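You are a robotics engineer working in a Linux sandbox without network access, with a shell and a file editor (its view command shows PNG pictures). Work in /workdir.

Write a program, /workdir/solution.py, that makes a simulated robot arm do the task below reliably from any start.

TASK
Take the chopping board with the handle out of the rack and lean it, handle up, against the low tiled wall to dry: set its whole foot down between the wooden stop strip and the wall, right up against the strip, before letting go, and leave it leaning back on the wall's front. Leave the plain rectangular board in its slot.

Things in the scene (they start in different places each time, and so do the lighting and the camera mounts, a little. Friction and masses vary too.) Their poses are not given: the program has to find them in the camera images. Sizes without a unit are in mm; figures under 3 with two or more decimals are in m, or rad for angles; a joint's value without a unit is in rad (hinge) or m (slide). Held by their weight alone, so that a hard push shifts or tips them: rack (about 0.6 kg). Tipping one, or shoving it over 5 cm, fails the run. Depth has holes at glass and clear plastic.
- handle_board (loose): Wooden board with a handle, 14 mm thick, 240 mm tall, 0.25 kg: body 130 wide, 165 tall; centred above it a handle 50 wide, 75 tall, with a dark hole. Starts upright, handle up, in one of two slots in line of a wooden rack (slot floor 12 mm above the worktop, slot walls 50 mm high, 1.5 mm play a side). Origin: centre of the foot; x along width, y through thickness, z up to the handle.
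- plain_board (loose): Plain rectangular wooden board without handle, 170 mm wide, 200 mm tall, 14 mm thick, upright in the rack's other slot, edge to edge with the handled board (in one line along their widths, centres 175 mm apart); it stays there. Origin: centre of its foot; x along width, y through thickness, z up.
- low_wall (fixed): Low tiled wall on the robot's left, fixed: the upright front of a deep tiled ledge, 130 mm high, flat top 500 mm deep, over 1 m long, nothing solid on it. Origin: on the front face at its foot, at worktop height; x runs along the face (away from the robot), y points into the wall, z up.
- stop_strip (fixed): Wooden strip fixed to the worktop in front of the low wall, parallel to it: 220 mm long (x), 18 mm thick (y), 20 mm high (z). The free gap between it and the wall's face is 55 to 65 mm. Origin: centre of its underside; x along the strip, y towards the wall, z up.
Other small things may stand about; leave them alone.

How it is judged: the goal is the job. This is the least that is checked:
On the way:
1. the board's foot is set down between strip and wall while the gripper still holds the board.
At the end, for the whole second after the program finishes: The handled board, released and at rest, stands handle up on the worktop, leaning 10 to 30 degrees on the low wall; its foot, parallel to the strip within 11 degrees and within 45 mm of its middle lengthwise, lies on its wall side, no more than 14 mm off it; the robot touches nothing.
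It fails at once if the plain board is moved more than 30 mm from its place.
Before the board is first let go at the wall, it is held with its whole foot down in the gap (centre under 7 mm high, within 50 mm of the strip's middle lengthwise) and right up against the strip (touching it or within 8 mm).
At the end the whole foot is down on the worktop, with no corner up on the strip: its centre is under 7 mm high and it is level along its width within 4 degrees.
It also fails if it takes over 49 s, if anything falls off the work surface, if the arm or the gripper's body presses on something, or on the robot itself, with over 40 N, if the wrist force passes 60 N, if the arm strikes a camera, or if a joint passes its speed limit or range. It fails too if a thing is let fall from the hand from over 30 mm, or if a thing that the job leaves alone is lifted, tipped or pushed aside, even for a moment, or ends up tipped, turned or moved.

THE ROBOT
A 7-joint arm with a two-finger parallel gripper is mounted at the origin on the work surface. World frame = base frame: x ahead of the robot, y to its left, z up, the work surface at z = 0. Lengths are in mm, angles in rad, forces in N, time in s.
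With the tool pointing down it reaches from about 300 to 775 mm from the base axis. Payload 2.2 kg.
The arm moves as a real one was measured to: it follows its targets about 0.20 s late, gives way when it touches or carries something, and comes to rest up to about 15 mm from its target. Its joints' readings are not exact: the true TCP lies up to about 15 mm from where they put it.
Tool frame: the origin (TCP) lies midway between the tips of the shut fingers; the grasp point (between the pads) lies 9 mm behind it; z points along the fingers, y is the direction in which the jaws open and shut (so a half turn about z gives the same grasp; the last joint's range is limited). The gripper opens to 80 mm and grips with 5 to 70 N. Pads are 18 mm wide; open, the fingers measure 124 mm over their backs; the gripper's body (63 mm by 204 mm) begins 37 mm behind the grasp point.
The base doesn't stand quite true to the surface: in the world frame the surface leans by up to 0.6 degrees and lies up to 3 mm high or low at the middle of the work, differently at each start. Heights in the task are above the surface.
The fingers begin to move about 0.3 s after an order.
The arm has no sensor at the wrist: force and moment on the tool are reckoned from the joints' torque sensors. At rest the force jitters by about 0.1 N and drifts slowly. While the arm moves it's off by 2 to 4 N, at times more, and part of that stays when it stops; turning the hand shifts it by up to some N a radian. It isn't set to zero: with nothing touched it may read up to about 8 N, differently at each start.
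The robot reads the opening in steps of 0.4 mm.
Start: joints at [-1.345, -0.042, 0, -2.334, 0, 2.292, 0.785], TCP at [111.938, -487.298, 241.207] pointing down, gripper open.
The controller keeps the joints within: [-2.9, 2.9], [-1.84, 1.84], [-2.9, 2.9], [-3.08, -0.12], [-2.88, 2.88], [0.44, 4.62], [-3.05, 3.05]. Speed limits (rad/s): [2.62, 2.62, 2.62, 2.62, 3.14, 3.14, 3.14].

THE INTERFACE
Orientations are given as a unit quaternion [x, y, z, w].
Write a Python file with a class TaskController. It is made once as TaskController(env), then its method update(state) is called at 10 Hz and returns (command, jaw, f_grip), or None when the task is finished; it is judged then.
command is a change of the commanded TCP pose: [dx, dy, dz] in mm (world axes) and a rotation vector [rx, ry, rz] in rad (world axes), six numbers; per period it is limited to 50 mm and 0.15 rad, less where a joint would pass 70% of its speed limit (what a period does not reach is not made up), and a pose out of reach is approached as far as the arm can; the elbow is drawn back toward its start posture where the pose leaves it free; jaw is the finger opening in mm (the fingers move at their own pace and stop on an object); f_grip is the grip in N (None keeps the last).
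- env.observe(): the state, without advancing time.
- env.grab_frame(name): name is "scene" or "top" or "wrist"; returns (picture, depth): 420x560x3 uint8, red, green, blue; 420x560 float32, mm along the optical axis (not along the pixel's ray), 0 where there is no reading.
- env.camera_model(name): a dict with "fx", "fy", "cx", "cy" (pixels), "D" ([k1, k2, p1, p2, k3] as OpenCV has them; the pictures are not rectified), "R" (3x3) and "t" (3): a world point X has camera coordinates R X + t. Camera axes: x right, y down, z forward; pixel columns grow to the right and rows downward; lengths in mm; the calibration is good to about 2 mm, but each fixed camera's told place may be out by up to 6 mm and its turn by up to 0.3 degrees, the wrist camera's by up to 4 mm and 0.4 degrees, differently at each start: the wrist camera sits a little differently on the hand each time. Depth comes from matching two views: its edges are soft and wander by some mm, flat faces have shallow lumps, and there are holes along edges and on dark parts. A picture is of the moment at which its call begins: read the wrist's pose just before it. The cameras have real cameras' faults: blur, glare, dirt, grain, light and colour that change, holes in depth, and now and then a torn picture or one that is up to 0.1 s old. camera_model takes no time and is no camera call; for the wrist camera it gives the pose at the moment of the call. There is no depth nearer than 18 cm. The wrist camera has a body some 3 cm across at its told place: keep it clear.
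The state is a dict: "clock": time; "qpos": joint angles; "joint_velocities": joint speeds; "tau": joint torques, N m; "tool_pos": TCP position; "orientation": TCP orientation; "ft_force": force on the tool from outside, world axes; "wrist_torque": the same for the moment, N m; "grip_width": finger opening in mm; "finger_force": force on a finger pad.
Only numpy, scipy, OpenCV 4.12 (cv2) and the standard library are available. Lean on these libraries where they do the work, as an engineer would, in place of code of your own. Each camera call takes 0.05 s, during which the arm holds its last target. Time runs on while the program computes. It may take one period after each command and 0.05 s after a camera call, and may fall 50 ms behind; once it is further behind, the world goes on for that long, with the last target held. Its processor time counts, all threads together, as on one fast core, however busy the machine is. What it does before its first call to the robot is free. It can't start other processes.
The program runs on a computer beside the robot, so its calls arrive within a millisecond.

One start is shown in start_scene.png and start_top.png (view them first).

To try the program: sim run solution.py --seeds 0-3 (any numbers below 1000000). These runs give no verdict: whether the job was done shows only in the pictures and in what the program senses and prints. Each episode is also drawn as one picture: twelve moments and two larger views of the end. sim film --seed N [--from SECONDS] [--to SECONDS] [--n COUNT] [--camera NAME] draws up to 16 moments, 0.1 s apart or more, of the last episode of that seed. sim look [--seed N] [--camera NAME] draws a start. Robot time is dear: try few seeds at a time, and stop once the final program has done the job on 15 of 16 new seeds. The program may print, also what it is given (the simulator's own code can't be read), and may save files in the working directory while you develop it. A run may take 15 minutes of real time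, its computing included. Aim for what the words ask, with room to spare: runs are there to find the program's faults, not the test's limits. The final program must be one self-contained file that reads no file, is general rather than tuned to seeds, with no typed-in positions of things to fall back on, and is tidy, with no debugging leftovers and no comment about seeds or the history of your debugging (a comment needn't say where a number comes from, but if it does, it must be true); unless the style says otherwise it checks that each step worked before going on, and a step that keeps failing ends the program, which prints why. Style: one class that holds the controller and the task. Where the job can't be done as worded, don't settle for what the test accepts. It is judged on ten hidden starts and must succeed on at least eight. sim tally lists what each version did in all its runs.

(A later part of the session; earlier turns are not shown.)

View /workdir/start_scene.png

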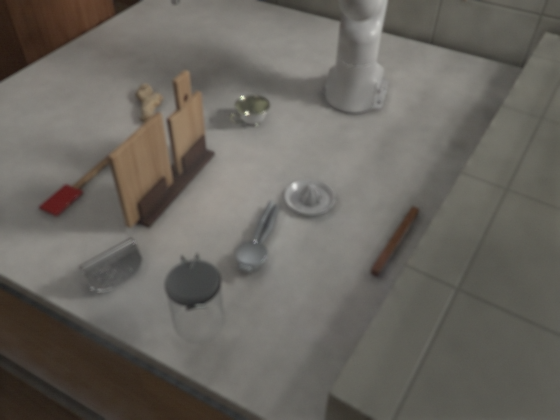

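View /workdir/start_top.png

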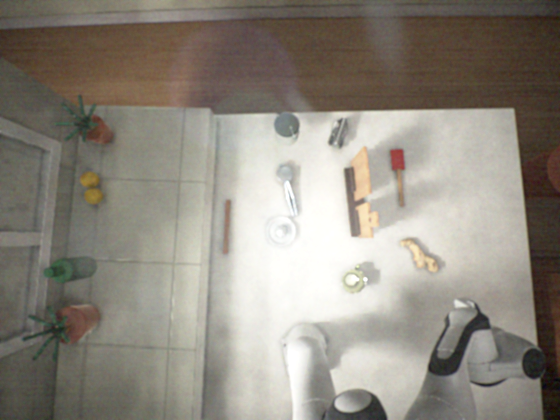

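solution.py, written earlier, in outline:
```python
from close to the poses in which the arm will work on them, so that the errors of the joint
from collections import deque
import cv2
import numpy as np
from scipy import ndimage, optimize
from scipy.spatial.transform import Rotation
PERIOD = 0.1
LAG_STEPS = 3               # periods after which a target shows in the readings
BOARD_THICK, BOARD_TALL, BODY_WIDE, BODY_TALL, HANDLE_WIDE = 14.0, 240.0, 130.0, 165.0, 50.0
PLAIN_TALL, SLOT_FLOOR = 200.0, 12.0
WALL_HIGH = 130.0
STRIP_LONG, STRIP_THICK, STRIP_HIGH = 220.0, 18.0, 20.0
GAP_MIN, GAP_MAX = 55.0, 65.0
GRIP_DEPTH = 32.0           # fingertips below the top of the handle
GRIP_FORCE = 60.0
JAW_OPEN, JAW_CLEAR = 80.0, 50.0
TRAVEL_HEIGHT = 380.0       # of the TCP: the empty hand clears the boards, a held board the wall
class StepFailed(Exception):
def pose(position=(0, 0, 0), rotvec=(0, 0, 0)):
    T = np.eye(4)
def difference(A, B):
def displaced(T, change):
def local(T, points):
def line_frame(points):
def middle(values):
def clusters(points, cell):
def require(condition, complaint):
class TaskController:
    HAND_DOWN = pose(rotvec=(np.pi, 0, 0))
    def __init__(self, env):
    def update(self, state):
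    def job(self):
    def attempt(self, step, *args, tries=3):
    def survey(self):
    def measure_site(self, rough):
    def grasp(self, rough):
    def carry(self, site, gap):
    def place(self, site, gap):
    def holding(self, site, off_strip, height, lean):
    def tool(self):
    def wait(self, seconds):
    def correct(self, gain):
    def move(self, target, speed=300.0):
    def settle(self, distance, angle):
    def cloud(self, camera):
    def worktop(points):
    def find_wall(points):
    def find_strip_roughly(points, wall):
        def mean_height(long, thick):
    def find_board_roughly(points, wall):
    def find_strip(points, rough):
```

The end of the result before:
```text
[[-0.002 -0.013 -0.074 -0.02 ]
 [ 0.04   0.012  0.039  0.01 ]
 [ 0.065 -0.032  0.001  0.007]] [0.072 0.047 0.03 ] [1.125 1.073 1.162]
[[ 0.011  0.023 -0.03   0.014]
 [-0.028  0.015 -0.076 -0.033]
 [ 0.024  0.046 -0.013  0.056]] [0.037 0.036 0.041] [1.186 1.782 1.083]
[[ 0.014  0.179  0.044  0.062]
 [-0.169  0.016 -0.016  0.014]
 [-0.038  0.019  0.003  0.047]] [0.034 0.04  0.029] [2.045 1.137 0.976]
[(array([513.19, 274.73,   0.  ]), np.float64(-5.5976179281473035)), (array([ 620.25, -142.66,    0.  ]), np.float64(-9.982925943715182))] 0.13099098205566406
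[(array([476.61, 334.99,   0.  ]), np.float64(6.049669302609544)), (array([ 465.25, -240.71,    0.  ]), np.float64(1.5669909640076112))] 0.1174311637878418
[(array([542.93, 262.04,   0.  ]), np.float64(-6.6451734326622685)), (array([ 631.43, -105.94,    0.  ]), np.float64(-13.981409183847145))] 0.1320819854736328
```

```bash
cd /workdir; cat solution.py devtail.py > dev.py; sim run dev.py --seeds 0-1
cat > lg.py <<'E'
import pickle,sys,cv2,numpy as np
from solution import *
np.set_printoptions(precision=1,suppress=True,linewidth=200,floatmode='fixed',sign=' ')
fr,log=pickle.load(open(sys.argv[1],'rb'))
t0=float(sys.argv[2]) if len(sys.argv)>2 else 0; stp=int(sys.argv[3]) if len(sys.argv)>3 else 1
for l in log[::stp]:
    st=l['st']
    if st['clock']<t0: continue
    T=pose(st['tool_pos'],Rotation.from_quat(st['orientation']).as_rotvec())
    if l['hold'] is not None and l['site'] is not None:
        f=lambda T:difference(np.linalg.inv(l['site'])@T@l['hold'],np.eye(4))*[1,1,1,57.3,57.3,57.3]
        s='%s g%s'%(f(T),f(l['goal'])[1:4]); R=l['site'][:3,:3]
    else: s=str(difference(T,l['goal'])*[1,1,1,57.3,57.3,57.3]);R=np.eye(3)
    print('%.1f'%st['clock'],s,'F',st['ft_force']@R,'M',10*st['wrist_torque']@R,'%.1f'%st['grip_width'],l['mark'].split('/')[-1])
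t=[]
for f in fr:
    if f['name']!='wrist': continue
    d=f['d']
    dd=cv2.applyColorMap(np.clip((d-170)/350*255,0,255).astype('u1'),cv2.COLORMAP_TURBO);dd[d==0]=0
    t.append(np.vstack([f['im'][...,::-1],dd]))
while len(t)%5: t.append(t[0]*0)
cv2.imwrite('v.png',np.vstack([np.hstack(t[i:i+5]) for i in range(0,len(t),5)]))
E
```

```text
seed 0: ran (38.6 s)
  peaks (forces smoothed over 0.04 s; joint_speed as a share of its limit): {'wrist_N': 5.45, 'joint_speed': 0.29}
  printed:
    strip 216.07695336340143 16.83261129529994 19.86067849449229
    face 3654 [54.88 55.94 56.81]
    site [561.71 253.84   0.  ] [543.48 261.4    0.  ] 55.93639117866996 0.7683940404706133
    handle 46.687952256902875 12.608635054758109 251.82492745106768 931
    board [ 632.   -127.24   11.82] [ 632.61 -107.84    0.  ] 1.1305157292258796
    width 13.649999999999999 [ -1.03   0.07 208.93]
    floor 1.1403516642836387 -18.5
    data/r4558.pkl
seed 1: ran (41.76 s, 0.06 s of it while the program computed)
  peaks (forces smoothed over 0.04 s; joint_speed as a share of its limit): {'wrist_N': 7.24, 'joint_speed': 0.31}
  printed:
    strip 216.00339737197933 16.56811739406366 19.67693914822404
    face 4038 [59.61 60.62 61.52]
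    site [491.48 325.6    0.  ] [473.22 330.77   0.  ] 60.61817655710463 1.0957364059721748
    handle 47.676671680756456 12.59308920542719 251.573929874661 843
    board [ 456.4  -257.67   11.57] [ 466.41 -240.28    0.  ] 1.1146352192404827
    width 13.649999999999999 [ -0.74  -0.93 208.27]
    floor 1.1940635582397303 -18.5
    data/r4559.pkl
seed 0 drawn, picture: /workdir/pics/film_5_0.png
seed 1 drawn, picture: /workdir/pics/film_5_1.png
2 run
```

```bash
cd /workdir; python3 lg.py data/r4558.pkl 8 2
```

View /workdir/v.png

View /workdir/pics/film_5_0.png

```text
8.0 [ 3.8  6.0 30.5 -0.8  0.6 -0.8] F [-1.3  1.1 -1.8] M [ 1.3  2.5  0.8] 79.9 move
8.2 [ 8.2 10.5 55.5 -0.5  1.3 -0.9] F [-2.9 -0.1  0.1] M [-0.5  5.2  1.2] 73.7 move
8.4 [10.8 10.1 48.7 -0.3  1.5 -0.8] F [-4.2  1.5 -1.9] M [ 2.1  7.5  2.2] 54.2 move
8.6 [ 7.6  5.8 17.8 -0.2  1.7 -0.5] F [-2.2 -1.9 -4.1] M [-4.1  4.1  0.6] 49.9 move
8.8 [ 4.2  4.2  8.8 -0.2  1.8 -0.4] F [-2.2  0.3 -2.9] M [-0.2  3.9  1.0] 49.9 move
9.0 [ 4.1  4.3 17.6 -0.2  1.6 -0.4] F [-3.5 -0.6 -1.0] M [-1.3  6.0  1.4] 49.9 move
9.2 [ 3.0  4.7 23.5 -0.2  1.5 -0.4] F [-2.9 -0.8 -0.5] M [-1.5  4.8  1.1] 49.9 move
9.4 [ 2.4  5.0 22.5 -0.2  1.5 -0.3] F [-3.3 -0.1 -3.0] M [-1.2  6.0  1.3] 49.9 move
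9.6 [ 2.4  5.0 16.4 -0.2  1.6 -0.3] F [-3.8 -1.1 -1.7] M [-2.2  6.5  1.5] 49.9 move
9.8 [ 2.5  4.8  7.8 -0.2  1.6 -0.3] F [-2.5 -1.4 -1.7] M [-2.8  4.3  0.8] 49.9 wait
10.0 [ 2.6  4.6  4.1 -0.2  1.6 -0.3] F [-3.4 -2.3 -0.3] M [-3.6  5.5  1.0] 49.9 wait
10.2 [ 2.7  4.6  4.1 -0.2  1.6 -0.3] F [-3.4 -1.6 -0.2] M [-2.5  5.5  1.1] 49.9 settle
10.4 [ 3.6  2.9  2.8 -0.3  1.1 -0.2] F [-2.8 -0.0 -0.7] M [-0.2  4.9  1.2] 49.9 settle
10.6 [ 3.3 -0.5 -0.9 -0.4  0.5 -0.0] F [-2.9  0.3 -1.4] M [ 0.2  5.3  1.3] 49.9 settle
10.8 [ 2.7 -2.5 -3.8 -0.4  0.2  0.1] F [-3.0  0.3 -0.8] M [ 0.5  5.3  1.3] 49.9 settle
11.0 [ 2.4 -2.3 -4.6 -0.2  0.1  0.1] F [-2.8  0.8 -1.9] M [ 0.9  5.3  1.4] 49.9 settle
11.2 [ 1.6 -1.8 -2.6 -0.1 -0.1  0.0] F [-3.9 -0.1 -3.5] M [-1.3  7.8  1.7] 49.9 settle
11.4 [ 0.8 -0.9 -0.2 -0.0 -0.2  0.0] F [-4.6 -0.0 -3.3] M [-1.2  8.9  2.0] 49.9 settle
11.6 [ 0.0 -0.1  0.9 -0.0 -0.3  0.1] F [-3.9  0.5 -3.2] M [-0.4  7.6  1.8] 49.9 wait
11.8 [-0.4  0.2  0.7  0.0 -0.2  0.1] F [-3.0  0.1 -3.4] M [-1.1  6.1  1.3] 49.9 wait
12.1 [-0.4  0.3  0.6  0.0 -0.2  0.1] F [-2.6  0.1 -3.6] M [-1.0  5.4  1.1] 43.7 wait
12.2 [-0.4  0.3  0.6  0.0 -0.2  0.1] F [-2.6  0.3 -3.5] M [-0.7  5.5  1.2] 24.2 wait
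12.4 [-0.3  1.1  0.6  0.1 -0.2  0.1] F [-2.9  0.4 -3.7] M [-0.9  5.8  1.4] 13.6 wait
12.7 [-0.3  1.0  0.6  0.1 -0.2  0.1] F [-2.5  0.4 -3.6] M [-0.6  5.2  1.3] 13.6 wait
12.8 [-0.3  1.0 -0.8  0.1 -0.2  0.1] F [-2.5  0.4 -3.6] M [-0.4  5.1  1.2] 13.6 move
13.1 [ -0.2   0.9 -10.3   0.1  -0.2   0.1] F [-2.4  0.4 -4.6] M [-0.7  4.9  1.2] 13.6 move
13.3 [  0.0   0.7 -25.0   0.1  -0.3   0.1] F [-3.2 -0.8 -7.1] M [-2.6  6.7  1.2] 13.6 move
13.5 [ -0.1   0.5 -34.3   0.0  -0.6   0.1] F [-4.0  1.3 -5.4] M [ 1.6  7.8  2.2] 13.6 move
13.7 [ -2.9   0.9 -33.0  -0.0  -0.7   0.1] F [-2.8 -0.8 -6.1] M [-2.5  6.1  1.0] 13.6 move
13.9 [ -4.3   1.2 -24.1  -0.0  -0.8   0.1] F [-4.7  2.3 -4.7] M [ 3.3  8.9  2.6] 13.6 move
14.1 [ -4.7   1.3 -16.3  -0.0  -0.9   0.1] F [-3.5  0.4 -4.9] M [-0.2  7.0  1.5] 13.6 move
14.3 [ -4.6   1.1 -35.3  -0.0  -0.8   0.1] F [-4.0 -0.0 -5.7] M [-1.0  7.9  1.7] 13.6 move
14.5 [ -4.2   0.7 -56.3   0.0  -0.6   0.1] F [-3.3  0.6 -5.4] M [ 0.4  6.3  1.6] 13.6 move
14.7 [ -3.9   0.6 -50.1   0.0  -0.6   0.1] F [-3.4  0.1 -6.6] M [-1.2  7.1  1.5] 13.6 move
14.9 [ 106.4 -369.7  147.0   -0.4   -0.2   -7.8] g[-367.3  167.2   -0.5] F [-2.5 -0.4 -4.8] M [-1.8  5.1  1.1] 13.6 move
15.2 [ 107.0 -368.7  162.5   -0.4   -0.4   -7.7] g[-343.8  166.8   -0.5] F [-4.9 -1.8 -4.4] M [-3.7  8.8  1.9] 13.6 move
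15.3 [ 106.9 -356.9  162.2   -0.2   -0.3   -6.7] g[-302.3  166.0   -0.4] F [-2.9 -2.1 -6.6] M [-5.1  6.1  1.3] 13.6 move
15.6 [ 101.3 -322.0  160.5    0.2    0.2   -5.6] g[-248.1  165.0   -0.4] F [-2.9 -2.6 -6.5] M [-5.9  5.7  1.3] 13.6 move
15.8 [  85.4 -266.8  160.4    0.5    0.8   -4.4] g[-187.0  163.9   -0.3] F [-3.2 -1.2 -5.6] M [-3.5  5.9  1.7] 13.6 move
15.9 [  66.6 -204.1  161.1    0.7    0.9   -3.2] g[-124.5  162.8   -0.2] F [-3.6 -1.4 -4.5] M [-3.6  6.1  1.7] 13.6 move
16.1 [  46.5 -139.7  160.3    0.9    0.9   -2.0] g[-66.2 161.7  -0.1] F [-2.8 -1.1 -6.9] M [-4.4  4.9  1.3] 13.6 move
16.4 [ 25.6 -78.1 159.6   1.3   0.9  -0.9] g[-17.6 160.8  -0.1] F [-5.6 -2.2 -4.8] M [-5.3  9.5  2.7] 13.6 move
16.6 [  4.0 -26.4 160.5   1.6   0.7  -0.0] g[ 15.6 160.2  -0.0] F [-2.9  1.3 -4.6] M [ 0.3  4.7  1.4] 13.6 move
16.8 [-12.5  10.1 158.5   1.6   0.7   0.7] g[ 28.0 160.0  -0.0] F [-4.2  0.1 -5.8] M [-2.3  6.9  1.9] 13.6 move
16.9 [-18.2  30.3 157.1   1.7   0.7   1.1] g[ 28.0 152.5  -0.0] F [-3.5 -2.4 -6.7] M [-6.9  5.9  1.5] 13.6 move
17.1 [-17.5  33.9 154.1   1.7   0.7   1.1] g[ 28.0 133.2  -0.0] F [-4.0 -1.0 -4.1] M [-2.9  6.6  1.9] 13.6 move
17.4 [-12.2  34.3 143.9   1.8   0.7   0.8] g[ 28.0 106.9  -0.0] F [-2.6 -1.9 -3.8] M [-4.8  4.4  1.3] 13.6 move
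17.6 [-10.2  36.1 120.3   1.8   0.7   0.7] g[28.0 78.1 -0.0] F [-3.9 -1.1 -6.0] M [-4.3  6.6  2.1] 13.6 move
17.8 [-10.6  36.7  90.7   1.8   0.9   0.7] g[28.0 51.8 -0.0] F [-5.0  0.8 -4.4] M [ 0.0  8.3  2.7] 13.6 move
17.9 [-11.0  36.3  62.4   1.8   0.9   0.7] g[28.0 32.5 -0.0] F [-2.3 -0.9 -3.6] M [-2.5  3.6  1.2] 13.6 move
18.1 [-11.5  35.9  39.4   1.8   0.9   0.6] g[28.0 25.0 -0.0] F [-2.6 -0.5 -6.1] M [-2.8  4.2  1.4] 13.6 move
18.4 [-11.8  35.5  26.0   1.7   1.0   0.6] g[28.0 25.0 -0.0] F [-3.0 -3.0 -6.5] M [-7.2  4.9  1.4] 13.6 wait
18.6 [-11.1  35.2  23.8   1.6   0.9   0.6] g[28.0 25.0 -0.0] F [-2.5 -2.1 -3.6] M [-4.3  4.0  1.2] 13.6 settle
18.8 [-10.4  34.4  23.6   1.5   0.8   0.6] g[28.0 25.0 -0.0] F [-3.7 -1.9 -4.7] M [-4.6  6.2  1.7] 13.6 settle
18.9 [-8.0 30.5 23.2  0.9  0.4  0.5] g[28.0 25.0 -0.0] F [-1.4 -2.6 -5.6] M [-5.9  2.4  0.4] 13.6 settle
19.1 [-4.8 27.0 23.5  0.4  0.0  0.3] g[28.0 25.0 -0.0] F [-1.7 -1.3 -5.8] M [-3.6  3.4  0.7] 13.6 settle
19.4 [-0.9 27.0 25.6  0.2 -0.4  0.1] g[28.0 25.0 -0.0] F [-4.4 -1.3 -7.0] M [-4.0  8.2  2.0] 13.6 settle
19.6 [ 2.4 28.5 26.3  0.2 -0.7 -0.0] g[28.0 25.0 -0.0] F [-2.5  0.4 -5.3] M [-0.3  4.8  1.2] 13.6 settle
19.8 [ 4.5 29.3 25.2  0.2 -0.7 -0.0] g[28.0 25.0 -0.0] F [-2.8  0.6 -4.1] M [ 0.6  5.4  1.5] 13.6 settle
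19.9 [ 4.9 29.0 24.0  0.0 -0.7 -0.0] g[28.0 25.0 -0.0] F [-3.3 -0.1 -4.3] M [-0.6  6.1  1.5] 13.6 settle
20.1 [ 3.7 27.7 23.9 -0.2 -0.4 -0.0] g[28.0 25.0 -0.0] F [-3.0  1.0 -4.2] M [ 1.5  5.6  1.5] 13.6 settle
20.4 [ 2.8 26.7 24.1 -0.4 -0.3 -0.0] g[28.0 25.0 -0.0] F [-3.1 -0.3 -4.7] M [-1.1  5.7  1.4] 13.6 settle
20.6 [ 2.4 26.1 24.1 -0.5 -0.2 -0.0] g[28.0 25.0 -0.0] F [-1.9 -0.6 -5.2] M [-1.6  3.6  0.8] 13.6 down place
20.8 [ 2.4 25.7 24.1 -0.5 -0.3 -0.0] g[28.0 22.0 -0.0] F [-2.0 -0.2 -5.1] M [-0.9  3.8  0.8] 13.6 down place
21.0 [ 2.6 25.3 24.0 -0.6 -0.3 -0.1] g[28.0 19.0 -0.0] F [-2.3 -0.2 -4.9] M [-0.8  4.2  0.9] 13.6 down place
21.2 [ 2.1 24.7 22.4 -0.7 -0.2 -0.1] g[28.0 16.0 -0.0] F [-3.3 -0.2 -3.9] M [-0.4  5.9  1.4] 13.6 down place
21.4 [ 1.1 23.7 19.5 -0.9  0.0 -0.1] g[28.0 13.0 -0.0] F [-2.9  0.3 -3.5] M [ 0.8  5.0  1.3] 13.6 down place
21.6 [-0.0 22.7 16.7 -1.1  0.2 -0.1] g[28.0 10.0 -0.0] F [-2.5  0.3 -6.2] M [-0.2  4.7  1.1] 13.6 down place
21.8 [-1.0 21.8 14.1 -1.2  0.4 -0.1] g[28.0  7.0 -0.0] F [-2.2  1.4 -5.6] M [ 2.0  4.0  1.0] 13.6 down place
22.0 [-2.0 20.8 11.5 -1.4  0.6 -0.1] g[28.0  4.0 -0.0] F [-3.6  0.2 -4.9] M [ 0.2  6.1  1.6] 13.6 down place
22.2 [-2.5 20.3  8.9 -1.5  0.7 -0.1] g[28.0  1.0 -0.0] F [-3.4 -0.1 -5.7] M [-0.4  5.9  1.5] 13.6 down place
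22.4 [-2.0 20.5  6.1 -1.5  0.7 -0.1] g[28.0 -2.0 -0.0] F [-3.6  1.0 -4.8] M [ 1.8  6.1  1.6] 13.6 down place
22.6 [-1.5 20.6  3.2 -1.5  0.7 -0.0] g[28.0 -5.0 -0.0] F [-3.1 -0.4 -5.3] M [-1.0  5.4  1.3] 13.6 down place
22.8 [-0.9 21.1  1.9 -1.5  0.6 -0.0] g[28.0 -8.0 -0.0] F [-2.8 -0.4 -4.8] M [-1.8  5.0  0.9] 13.6 down place
23.0 [-0.2 21.4  1.7 -1.5  0.5 -0.0] g[ 28.0 -11.0  -0.0] F [-3.3 -1.4 -2.1] M [-3.2  6.1  0.9] 13.6 down place
23.2 [ 0.5 21.8  1.6 -1.5  0.4 -0.0] g[ 28.0 -14.0  -0.0] F [-4.5 -1.4 -1.2] M [-3.9  8.3  1.1] 13.6 down place
23.4 [ 1.2 22.2  1.4 -1.4  0.3 -0.0] g[ 28.0 -17.0  -0.0] F [-4.7 -1.4  0.3] M [-4.2  8.9  1.0] 13.6 down place
23.6 [ 1.8 22.6  1.2 -1.4  0.2  0.0] g[ 28.0 -18.5  -0.0] F [-4.6 -2.1  1.7] M [-5.8  8.9  0.7] 13.6 wait
23.8 [ 2.3 22.9  1.1 -1.4  0.1  0.0] g[ 28.0 -18.5  -0.0] F [-5.4 -2.6  2.6] M [-6.9 10.4  1.0] 13.6 wait
24.0 [ 2.4 22.9  1.1 -1.4  0.1  0.0] g[ 28.0 -18.5  -0.0] F [-5.4 -2.6  2.3] M [-6.7 10.5  1.0] 13.6 wait
24.2 [ 2.4 22.9  1.1 -1.4  0.1  0.0] g[ 28.0 -16.7  -0.0] F [-5.0 -2.6  2.2] M [-6.8 10.0  0.8] 13.6 move
24.4 [ 2.4 22.8  1.1 -1.4  0.1  0.0] g[28.0 -6.7 -0.0] F [-4.9 -2.9  2.3] M [-7.0  9.6  0.7] 13.6 move
24.6 [ 2.5 22.8  1.2 -1.4  0.1  0.0] g[28.0  3.4 -0.0] F [-4.6 -2.2  0.1] M [-5.7  8.9  0.8] 13.6 move
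24.8 [ 2.9 22.5  1.4 -1.4  0.1 -0.0] g[28.0  5.1 -0.0] F [-4.5 -1.0 -4.7] M [-2.0  8.2  1.7] 13.6 wait
25.0 [ 3.1 22.2  1.4 -1.4  0.1 -0.0] g[28.0  5.1 -0.0] F [-4.1 -1.4 -5.5] M [-2.8  7.3  1.6] 13.6 wait
25.2 [ 3.1 22.1  1.4 -1.4  0.1 -0.0] g[28.0  5.1 -0.0] F [-4.2 -1.4 -5.8] M [-2.8  7.6  1.7] 13.6 settle
25.4 [ 3.2 22.4  1.8 -1.4  0.0 -0.1] g[28.0  5.1 -0.0] F [-3.2 -1.8 -5.8] M [-3.5  5.7  1.2] 13.6 settle
25.6 [ 2.9 24.9  3.9 -1.0  0.1 -0.3] g[28.0  5.1 -0.0] F [-3.0 -1.6 -4.9] M [-2.9  5.4  1.1] 13.6 settle
25.8 [ 2.7 27.6  6.6 -0.5  0.1 -0.6] g[28.0  5.1 -0.0] F [-3.6 -0.9 -3.5] M [-1.4  6.3  1.5] 13.6 settle
26.0 [ 2.1 29.3  7.8 -0.3  0.1 -0.6] g[28.0  5.1 -0.0] F [-3.2 -1.0 -2.8] M [-1.4  5.6  1.4] 13.6 settle
26.2 [ 0.9 29.6  6.7 -0.1  0.1 -0.3] g[28.0  5.1 -0.0] F [-3.4 -2.1 -4.3] M [-3.9  5.9  1.3] 13.6 settle
26.4 [-0.4 29.2  5.2 -0.0  0.1 -0.1] g[28.0  5.1 -0.0] F [-4.6 -2.0 -5.6] M [-4.5  8.1  1.9] 13.6 settle
26.6 [-1.2 28.7  4.7  0.0  0.1  0.1] g[28.0  5.1 -0.0] F [-4.5 -2.7 -5.5] M [-5.6  8.0  1.8] 13.6 side place
26.8 [-1.4 28.6  4.9  0.1  0.0  0.1] g[25.0  5.1 -0.0] F [-4.0 -2.8 -5.7] M [-5.8  7.1  1.6] 13.6 side place
27.0 [-1.5 27.4  4.9  0.0  0.0  0.2] g[22.0  5.1 -0.0] F [-4.3 -1.6 -5.4] M [-3.8  7.6  1.8] 13.6 side place
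27.2 [-1.4 24.5  4.8 -0.0 -0.0  0.2] g[19.0  5.1 -0.0] F [-3.2 -0.5 -5.9] M [-1.9  5.8  1.4] 13.6 side place
27.4 [-1.4 21.6  4.9 -0.0 -0.0  0.2] g[16.0  5.1 -0.0] F [-1.6  0.0 -6.2] M [-1.2  3.1  0.7] 13.6 side place
27.6 [-1.5 18.5  4.9 -0.0  0.0  0.2] g[13.0  5.1 -0.0] F [-3.4  0.8 -5.0] M [ 0.7  6.1  1.7] 13.6 side place
27.8 [-1.5 15.5  4.9 -0.0  0.0  0.2] g[10.0  5.1 -0.0] F [-4.7 -1.2 -5.2] M [-2.9  8.3  2.1] 13.6 side place
28.0 [-1.5 12.5  4.9 -0.0  0.0  0.2] g[ 7.0  5.1 -0.0] F [-5.3 -0.6 -5.0] M [-1.8  9.4  2.5] 13.6 side place
28.2 [-1.6  9.5  4.9 -0.0  0.0  0.2] g[ 4.0  5.1 -0.0] F [-4.3  0.0 -6.2] M [-0.3  7.7  1.7] 13.6 side place
28.4 [-1.6  9.0  5.1  0.2  0.0  0.1] g[ 1.0  5.1 -0.0] F [-3.0  1.0 -5.2] M [ 3.2  5.3  1.0] 13.6 side place
28.6 [-1.6  8.5  5.1  0.4 -0.0  0.1] g[-2.0  5.1 -0.0] F [-2.3  1.5 -6.3] M [ 5.0  4.5  0.6] 13.6 side place
28.8 [-1.5  7.9  5.1  0.6 -0.1  0.1] g[-3.5  5.1 -0.0] F [-2.3  3.7 -5.9] M [ 10.8   4.3   0.8] 13.6 wait
29.0 [-1.5  7.5  5.1  0.8 -0.1  0.1] g[-3.5  5.1 -0.0] F [-2.9  2.9 -5.6] M [ 10.4   5.4   1.1] 13.6 wait
29.2 [-1.5  7.5  5.3  0.8 -0.1  0.1] g[-3.5  5.1 -0.0] F [-3.0  2.6 -5.7] M [ 9.7  5.5  0.9] 13.6 wait
29.4 [-1.5  7.5  5.3  0.8 -0.1  0.1] g[-5.0  5.1 -0.0] F [-2.9  2.5 -5.9] M [ 9.6  5.4  1.0] 13.6 tilt place
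29.6 [-1.5  7.3  5.3  0.8 -0.1  0.1] g[-3.1  3.9 -1.4] F [-2.7  2.3 -6.7] M [ 9.5  5.0  0.8] 13.6 tilt place
29.9 [-1.8  7.8  5.3  0.8 -0.1  0.2] g[-1.3  2.6 -2.8] F [-1.9  2.2 -5.5] M [ 8.4  3.2  0.3] 13.6 tilt place
30.1 [-4.0 10.1  5.2  0.7 -0.1  0.6] g[ 0.6  1.3 -4.2] F [-1.6 -1.3 -5.2] M [-2.2  2.8  0.4] 13.6 tilt place
30.2 [-8.5 10.3  4.7 -0.4 -0.1  0.9] g[ 2.4  0.0 -5.6] F [-3.4 -0.0 -4.7] M [ 0.7  5.6  1.2] 13.6 tilt place
30.4 [-11.9  11.0   4.0  -1.8   0.0   1.0] g[ 3.9 -1.0 -7.1] F [-1.9 -0.8 -5.6] M [-1.6  3.5  0.6] 13.6 tilt place
30.6 [-13.0  12.2   2.3  -3.2   0.2   1.1] g[ 3.9 -0.8 -8.5] F [-3.6 -1.0 -5.2] M [-1.1  6.5  1.2] 13.6 tilt place
30.9 [-12.9  13.1   2.3  -4.6   0.2   1.0] g[ 3.9 -0.7 -9.9] F [-2.7 -1.2 -2.9] M [-0.6  4.8  0.6] 13.6 tilt place
31.1 [-12.7  13.1   2.7  -5.9   0.2   1.0] g[  3.9  -0.5 -11.3] F [-3.0 -2.2 -4.7] M [-2.4  5.5  0.5] 13.6 tilt place
31.2 [-12.7  13.1   3.0  -7.3   0.2   1.0] g[  3.8  -0.3 -12.7] F [-1.7 -0.9 -5.2] M [ 0.3  3.1  0.2] 13.6 tilt place
31.4 [-12.6  13.2   3.3  -8.7   0.2   1.0] g[  3.8  -0.2 -14.1] F [-3.3 -1.3 -4.3] M [ 0.3  5.8  0.4] 13.6 tilt place
31.6 [-12.4  13.2   3.7 -10.0   0.2   1.0] g[  3.7   0.0 -15.5] F [-4.2 -1.7 -2.6] M [ 0.4  7.1  0.3] 13.6 tilt place
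31.9 [-12.4  13.3   4.0 -11.4   0.2   1.0] g[  3.7   0.2 -16.9] F [-1.9 -1.2 -2.9] M [ 1.2  3.0 -0.1] 13.6 tilt place
32.0 [-12.2  13.3   4.4 -12.8   0.2   1.0] g[  3.6   0.3 -18.3] F [-3.5 -0.6 -2.4] M [ 2.9  5.8  0.0] 13.6 tilt place
32.2 [-12.2  13.4   4.7 -14.2   0.3   1.0] g[  3.6   0.5 -19.7] F [-3.8 -1.2 -2.9] M [ 2.0  6.3 -0.2] 13.6 tilt place
32.5 [-12.1  13.5   5.0 -15.5   0.3   0.9] g[  3.6   0.6 -20.5] F [-3.7 -0.4 -4.5] M [ 3.6  6.2 -0.3] 13.6 wait
32.6 [-11.8  14.0   5.3 -16.7   0.2   0.9] g[  3.6   0.6 -20.5] F [-3.9 -4.2 -0.6] M [-4.7  6.4 -1.9] 13.6 wait
32.9 [-10.9  13.1   5.5 -17.1   0.2   0.8] g[  3.6   0.6 -20.5] F [-5.7 -2.0 -0.4] M [ 0.7 10.4 -1.4] 13.6 wait
33.0 [-10.2  12.9   5.4 -17.1   0.2   0.8] g[  3.6   0.6 -20.5] F [-6.0 -1.9  0.0] M [ 0.9 10.9 -1.3] 13.6 wait
33.2 [ -9.9  12.6   5.4 -17.2   0.1   0.8] g[  3.6   0.6 -20.5] F [-5.5 -1.7 -0.3] M [ 1.6 10.0 -1.3] 13.6 wait
33.5 [ -9.5  12.3   5.4 -17.3   0.0   0.8] g[  3.6   0.6 -20.5] F [-5.1 -1.0 -0.6] M [ 3.2  9.4 -1.1] 13.6 wait
33.7 [ -8.8  11.8   5.5 -17.4  -0.0   0.7] g[  3.6   0.6 -20.5] F [-4.0 -0.8 -1.1] M [ 3.3  7.4 -0.4] 19.9 wait
33.9 [ -7.6  10.8   5.9 -17.4  -0.1   0.6] g[  3.6   0.6 -20.5] F [-4.1 -1.6 -0.4] M [ 2.0  7.5 -0.5] 39.4 wait
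34.1 [ -7.3  10.5   6.0 -17.5  -0.2   0.6] g[  3.6   0.6 -20.5] F [-4.2 -1.6 -1.0] M [ 2.0  7.7 -0.5] 49.9 wait
34.3 [-8.7 -2.9  7.5  2.9 -0.4  0.7] F [-4.2 -1.1 -1.1] M [ 3.0  7.3 -0.4] 49.9 move
34.5 [-8.6 -6.1 -1.2  2.8 -0.4  0.7] F [-4.2 -1.8 -0.6] M [ 1.9  7.3 -0.6] 49.9 move
34.8 [ -8.3  -9.7 -11.3   2.8  -0.5   0.7] F [-3.2 -1.1 -1.9] M [ 3.2  5.6 -0.4] 49.9 move
35.0 [ -7.7 -11.1 -16.3   2.6  -0.6   0.8] F [-2.0 -0.6 -4.3] M [ 4.4  3.9 -0.2] 49.9 move
35.1 [ -7.1 -10.4 -15.2   2.4  -0.8   0.7] F [-3.1 -1.1 -5.1] M [ 3.6  6.0 -0.4] 49.9 move
35.4 [-6.7 -8.1 -8.2  2.3 -1.0  0.7] F [-2.2 -0.8 -2.7] M [ 3.7  4.2 -0.3] 49.9 move
35.5 [-6.8 -1.4  0.2  1.7 -1.1  0.6] F [-3.9 -1.6 -2.3] M [ 2.3  7.2 -0.6] 49.9 move
35.8 [ -8.0  21.0 -13.3  -1.5  -1.0   0.5] F [-4.1 -0.7 -2.7] M [ 3.6  7.4 -0.6] 49.9 move
36.0 [ -5.8  45.9 -35.7  -6.2  -0.7  -0.0] F [-2.9  1.8 -2.6] M [ 7.4  5.3 -0.2] 49.9 move
36.1 [  0.8  56.6 -41.5  -8.0  -0.4  -0.3] F [-1.9  0.8 -3.4] M [ 4.6  3.9  0.0] 49.9 move
36.4 [  5.6  45.4 -30.9  -7.0  -0.2  -0.5] F [-5.1 -0.6 -2.9] M [ 1.1  9.8  1.0] 49.9 move
36.5 [ 5.3 20.6 -9.2 -3.7 -0.2 -0.5] F [-2.3 -1.0 -1.2] M [-0.5  4.6  0.9] 49.9 move
36.8 [ 2.7 -0.5  9.2 -0.7 -0.5 -0.4] F [-3.7 -2.0 -3.2] M [-3.8  7.4  1.4] 49.9 wait
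37.0 [ 0.1 -3.4 11.2 -0.1 -0.5 -0.3] F [-1.8  0.3 -1.1] M [ 0.2  3.6  0.8] 49.9 wait
37.1 [-1.3 -1.2  8.5 -0.0 -0.4 -0.0] F [-2.6 -0.8 -1.1] M [-1.6  4.8  1.0] 49.9 wait
```

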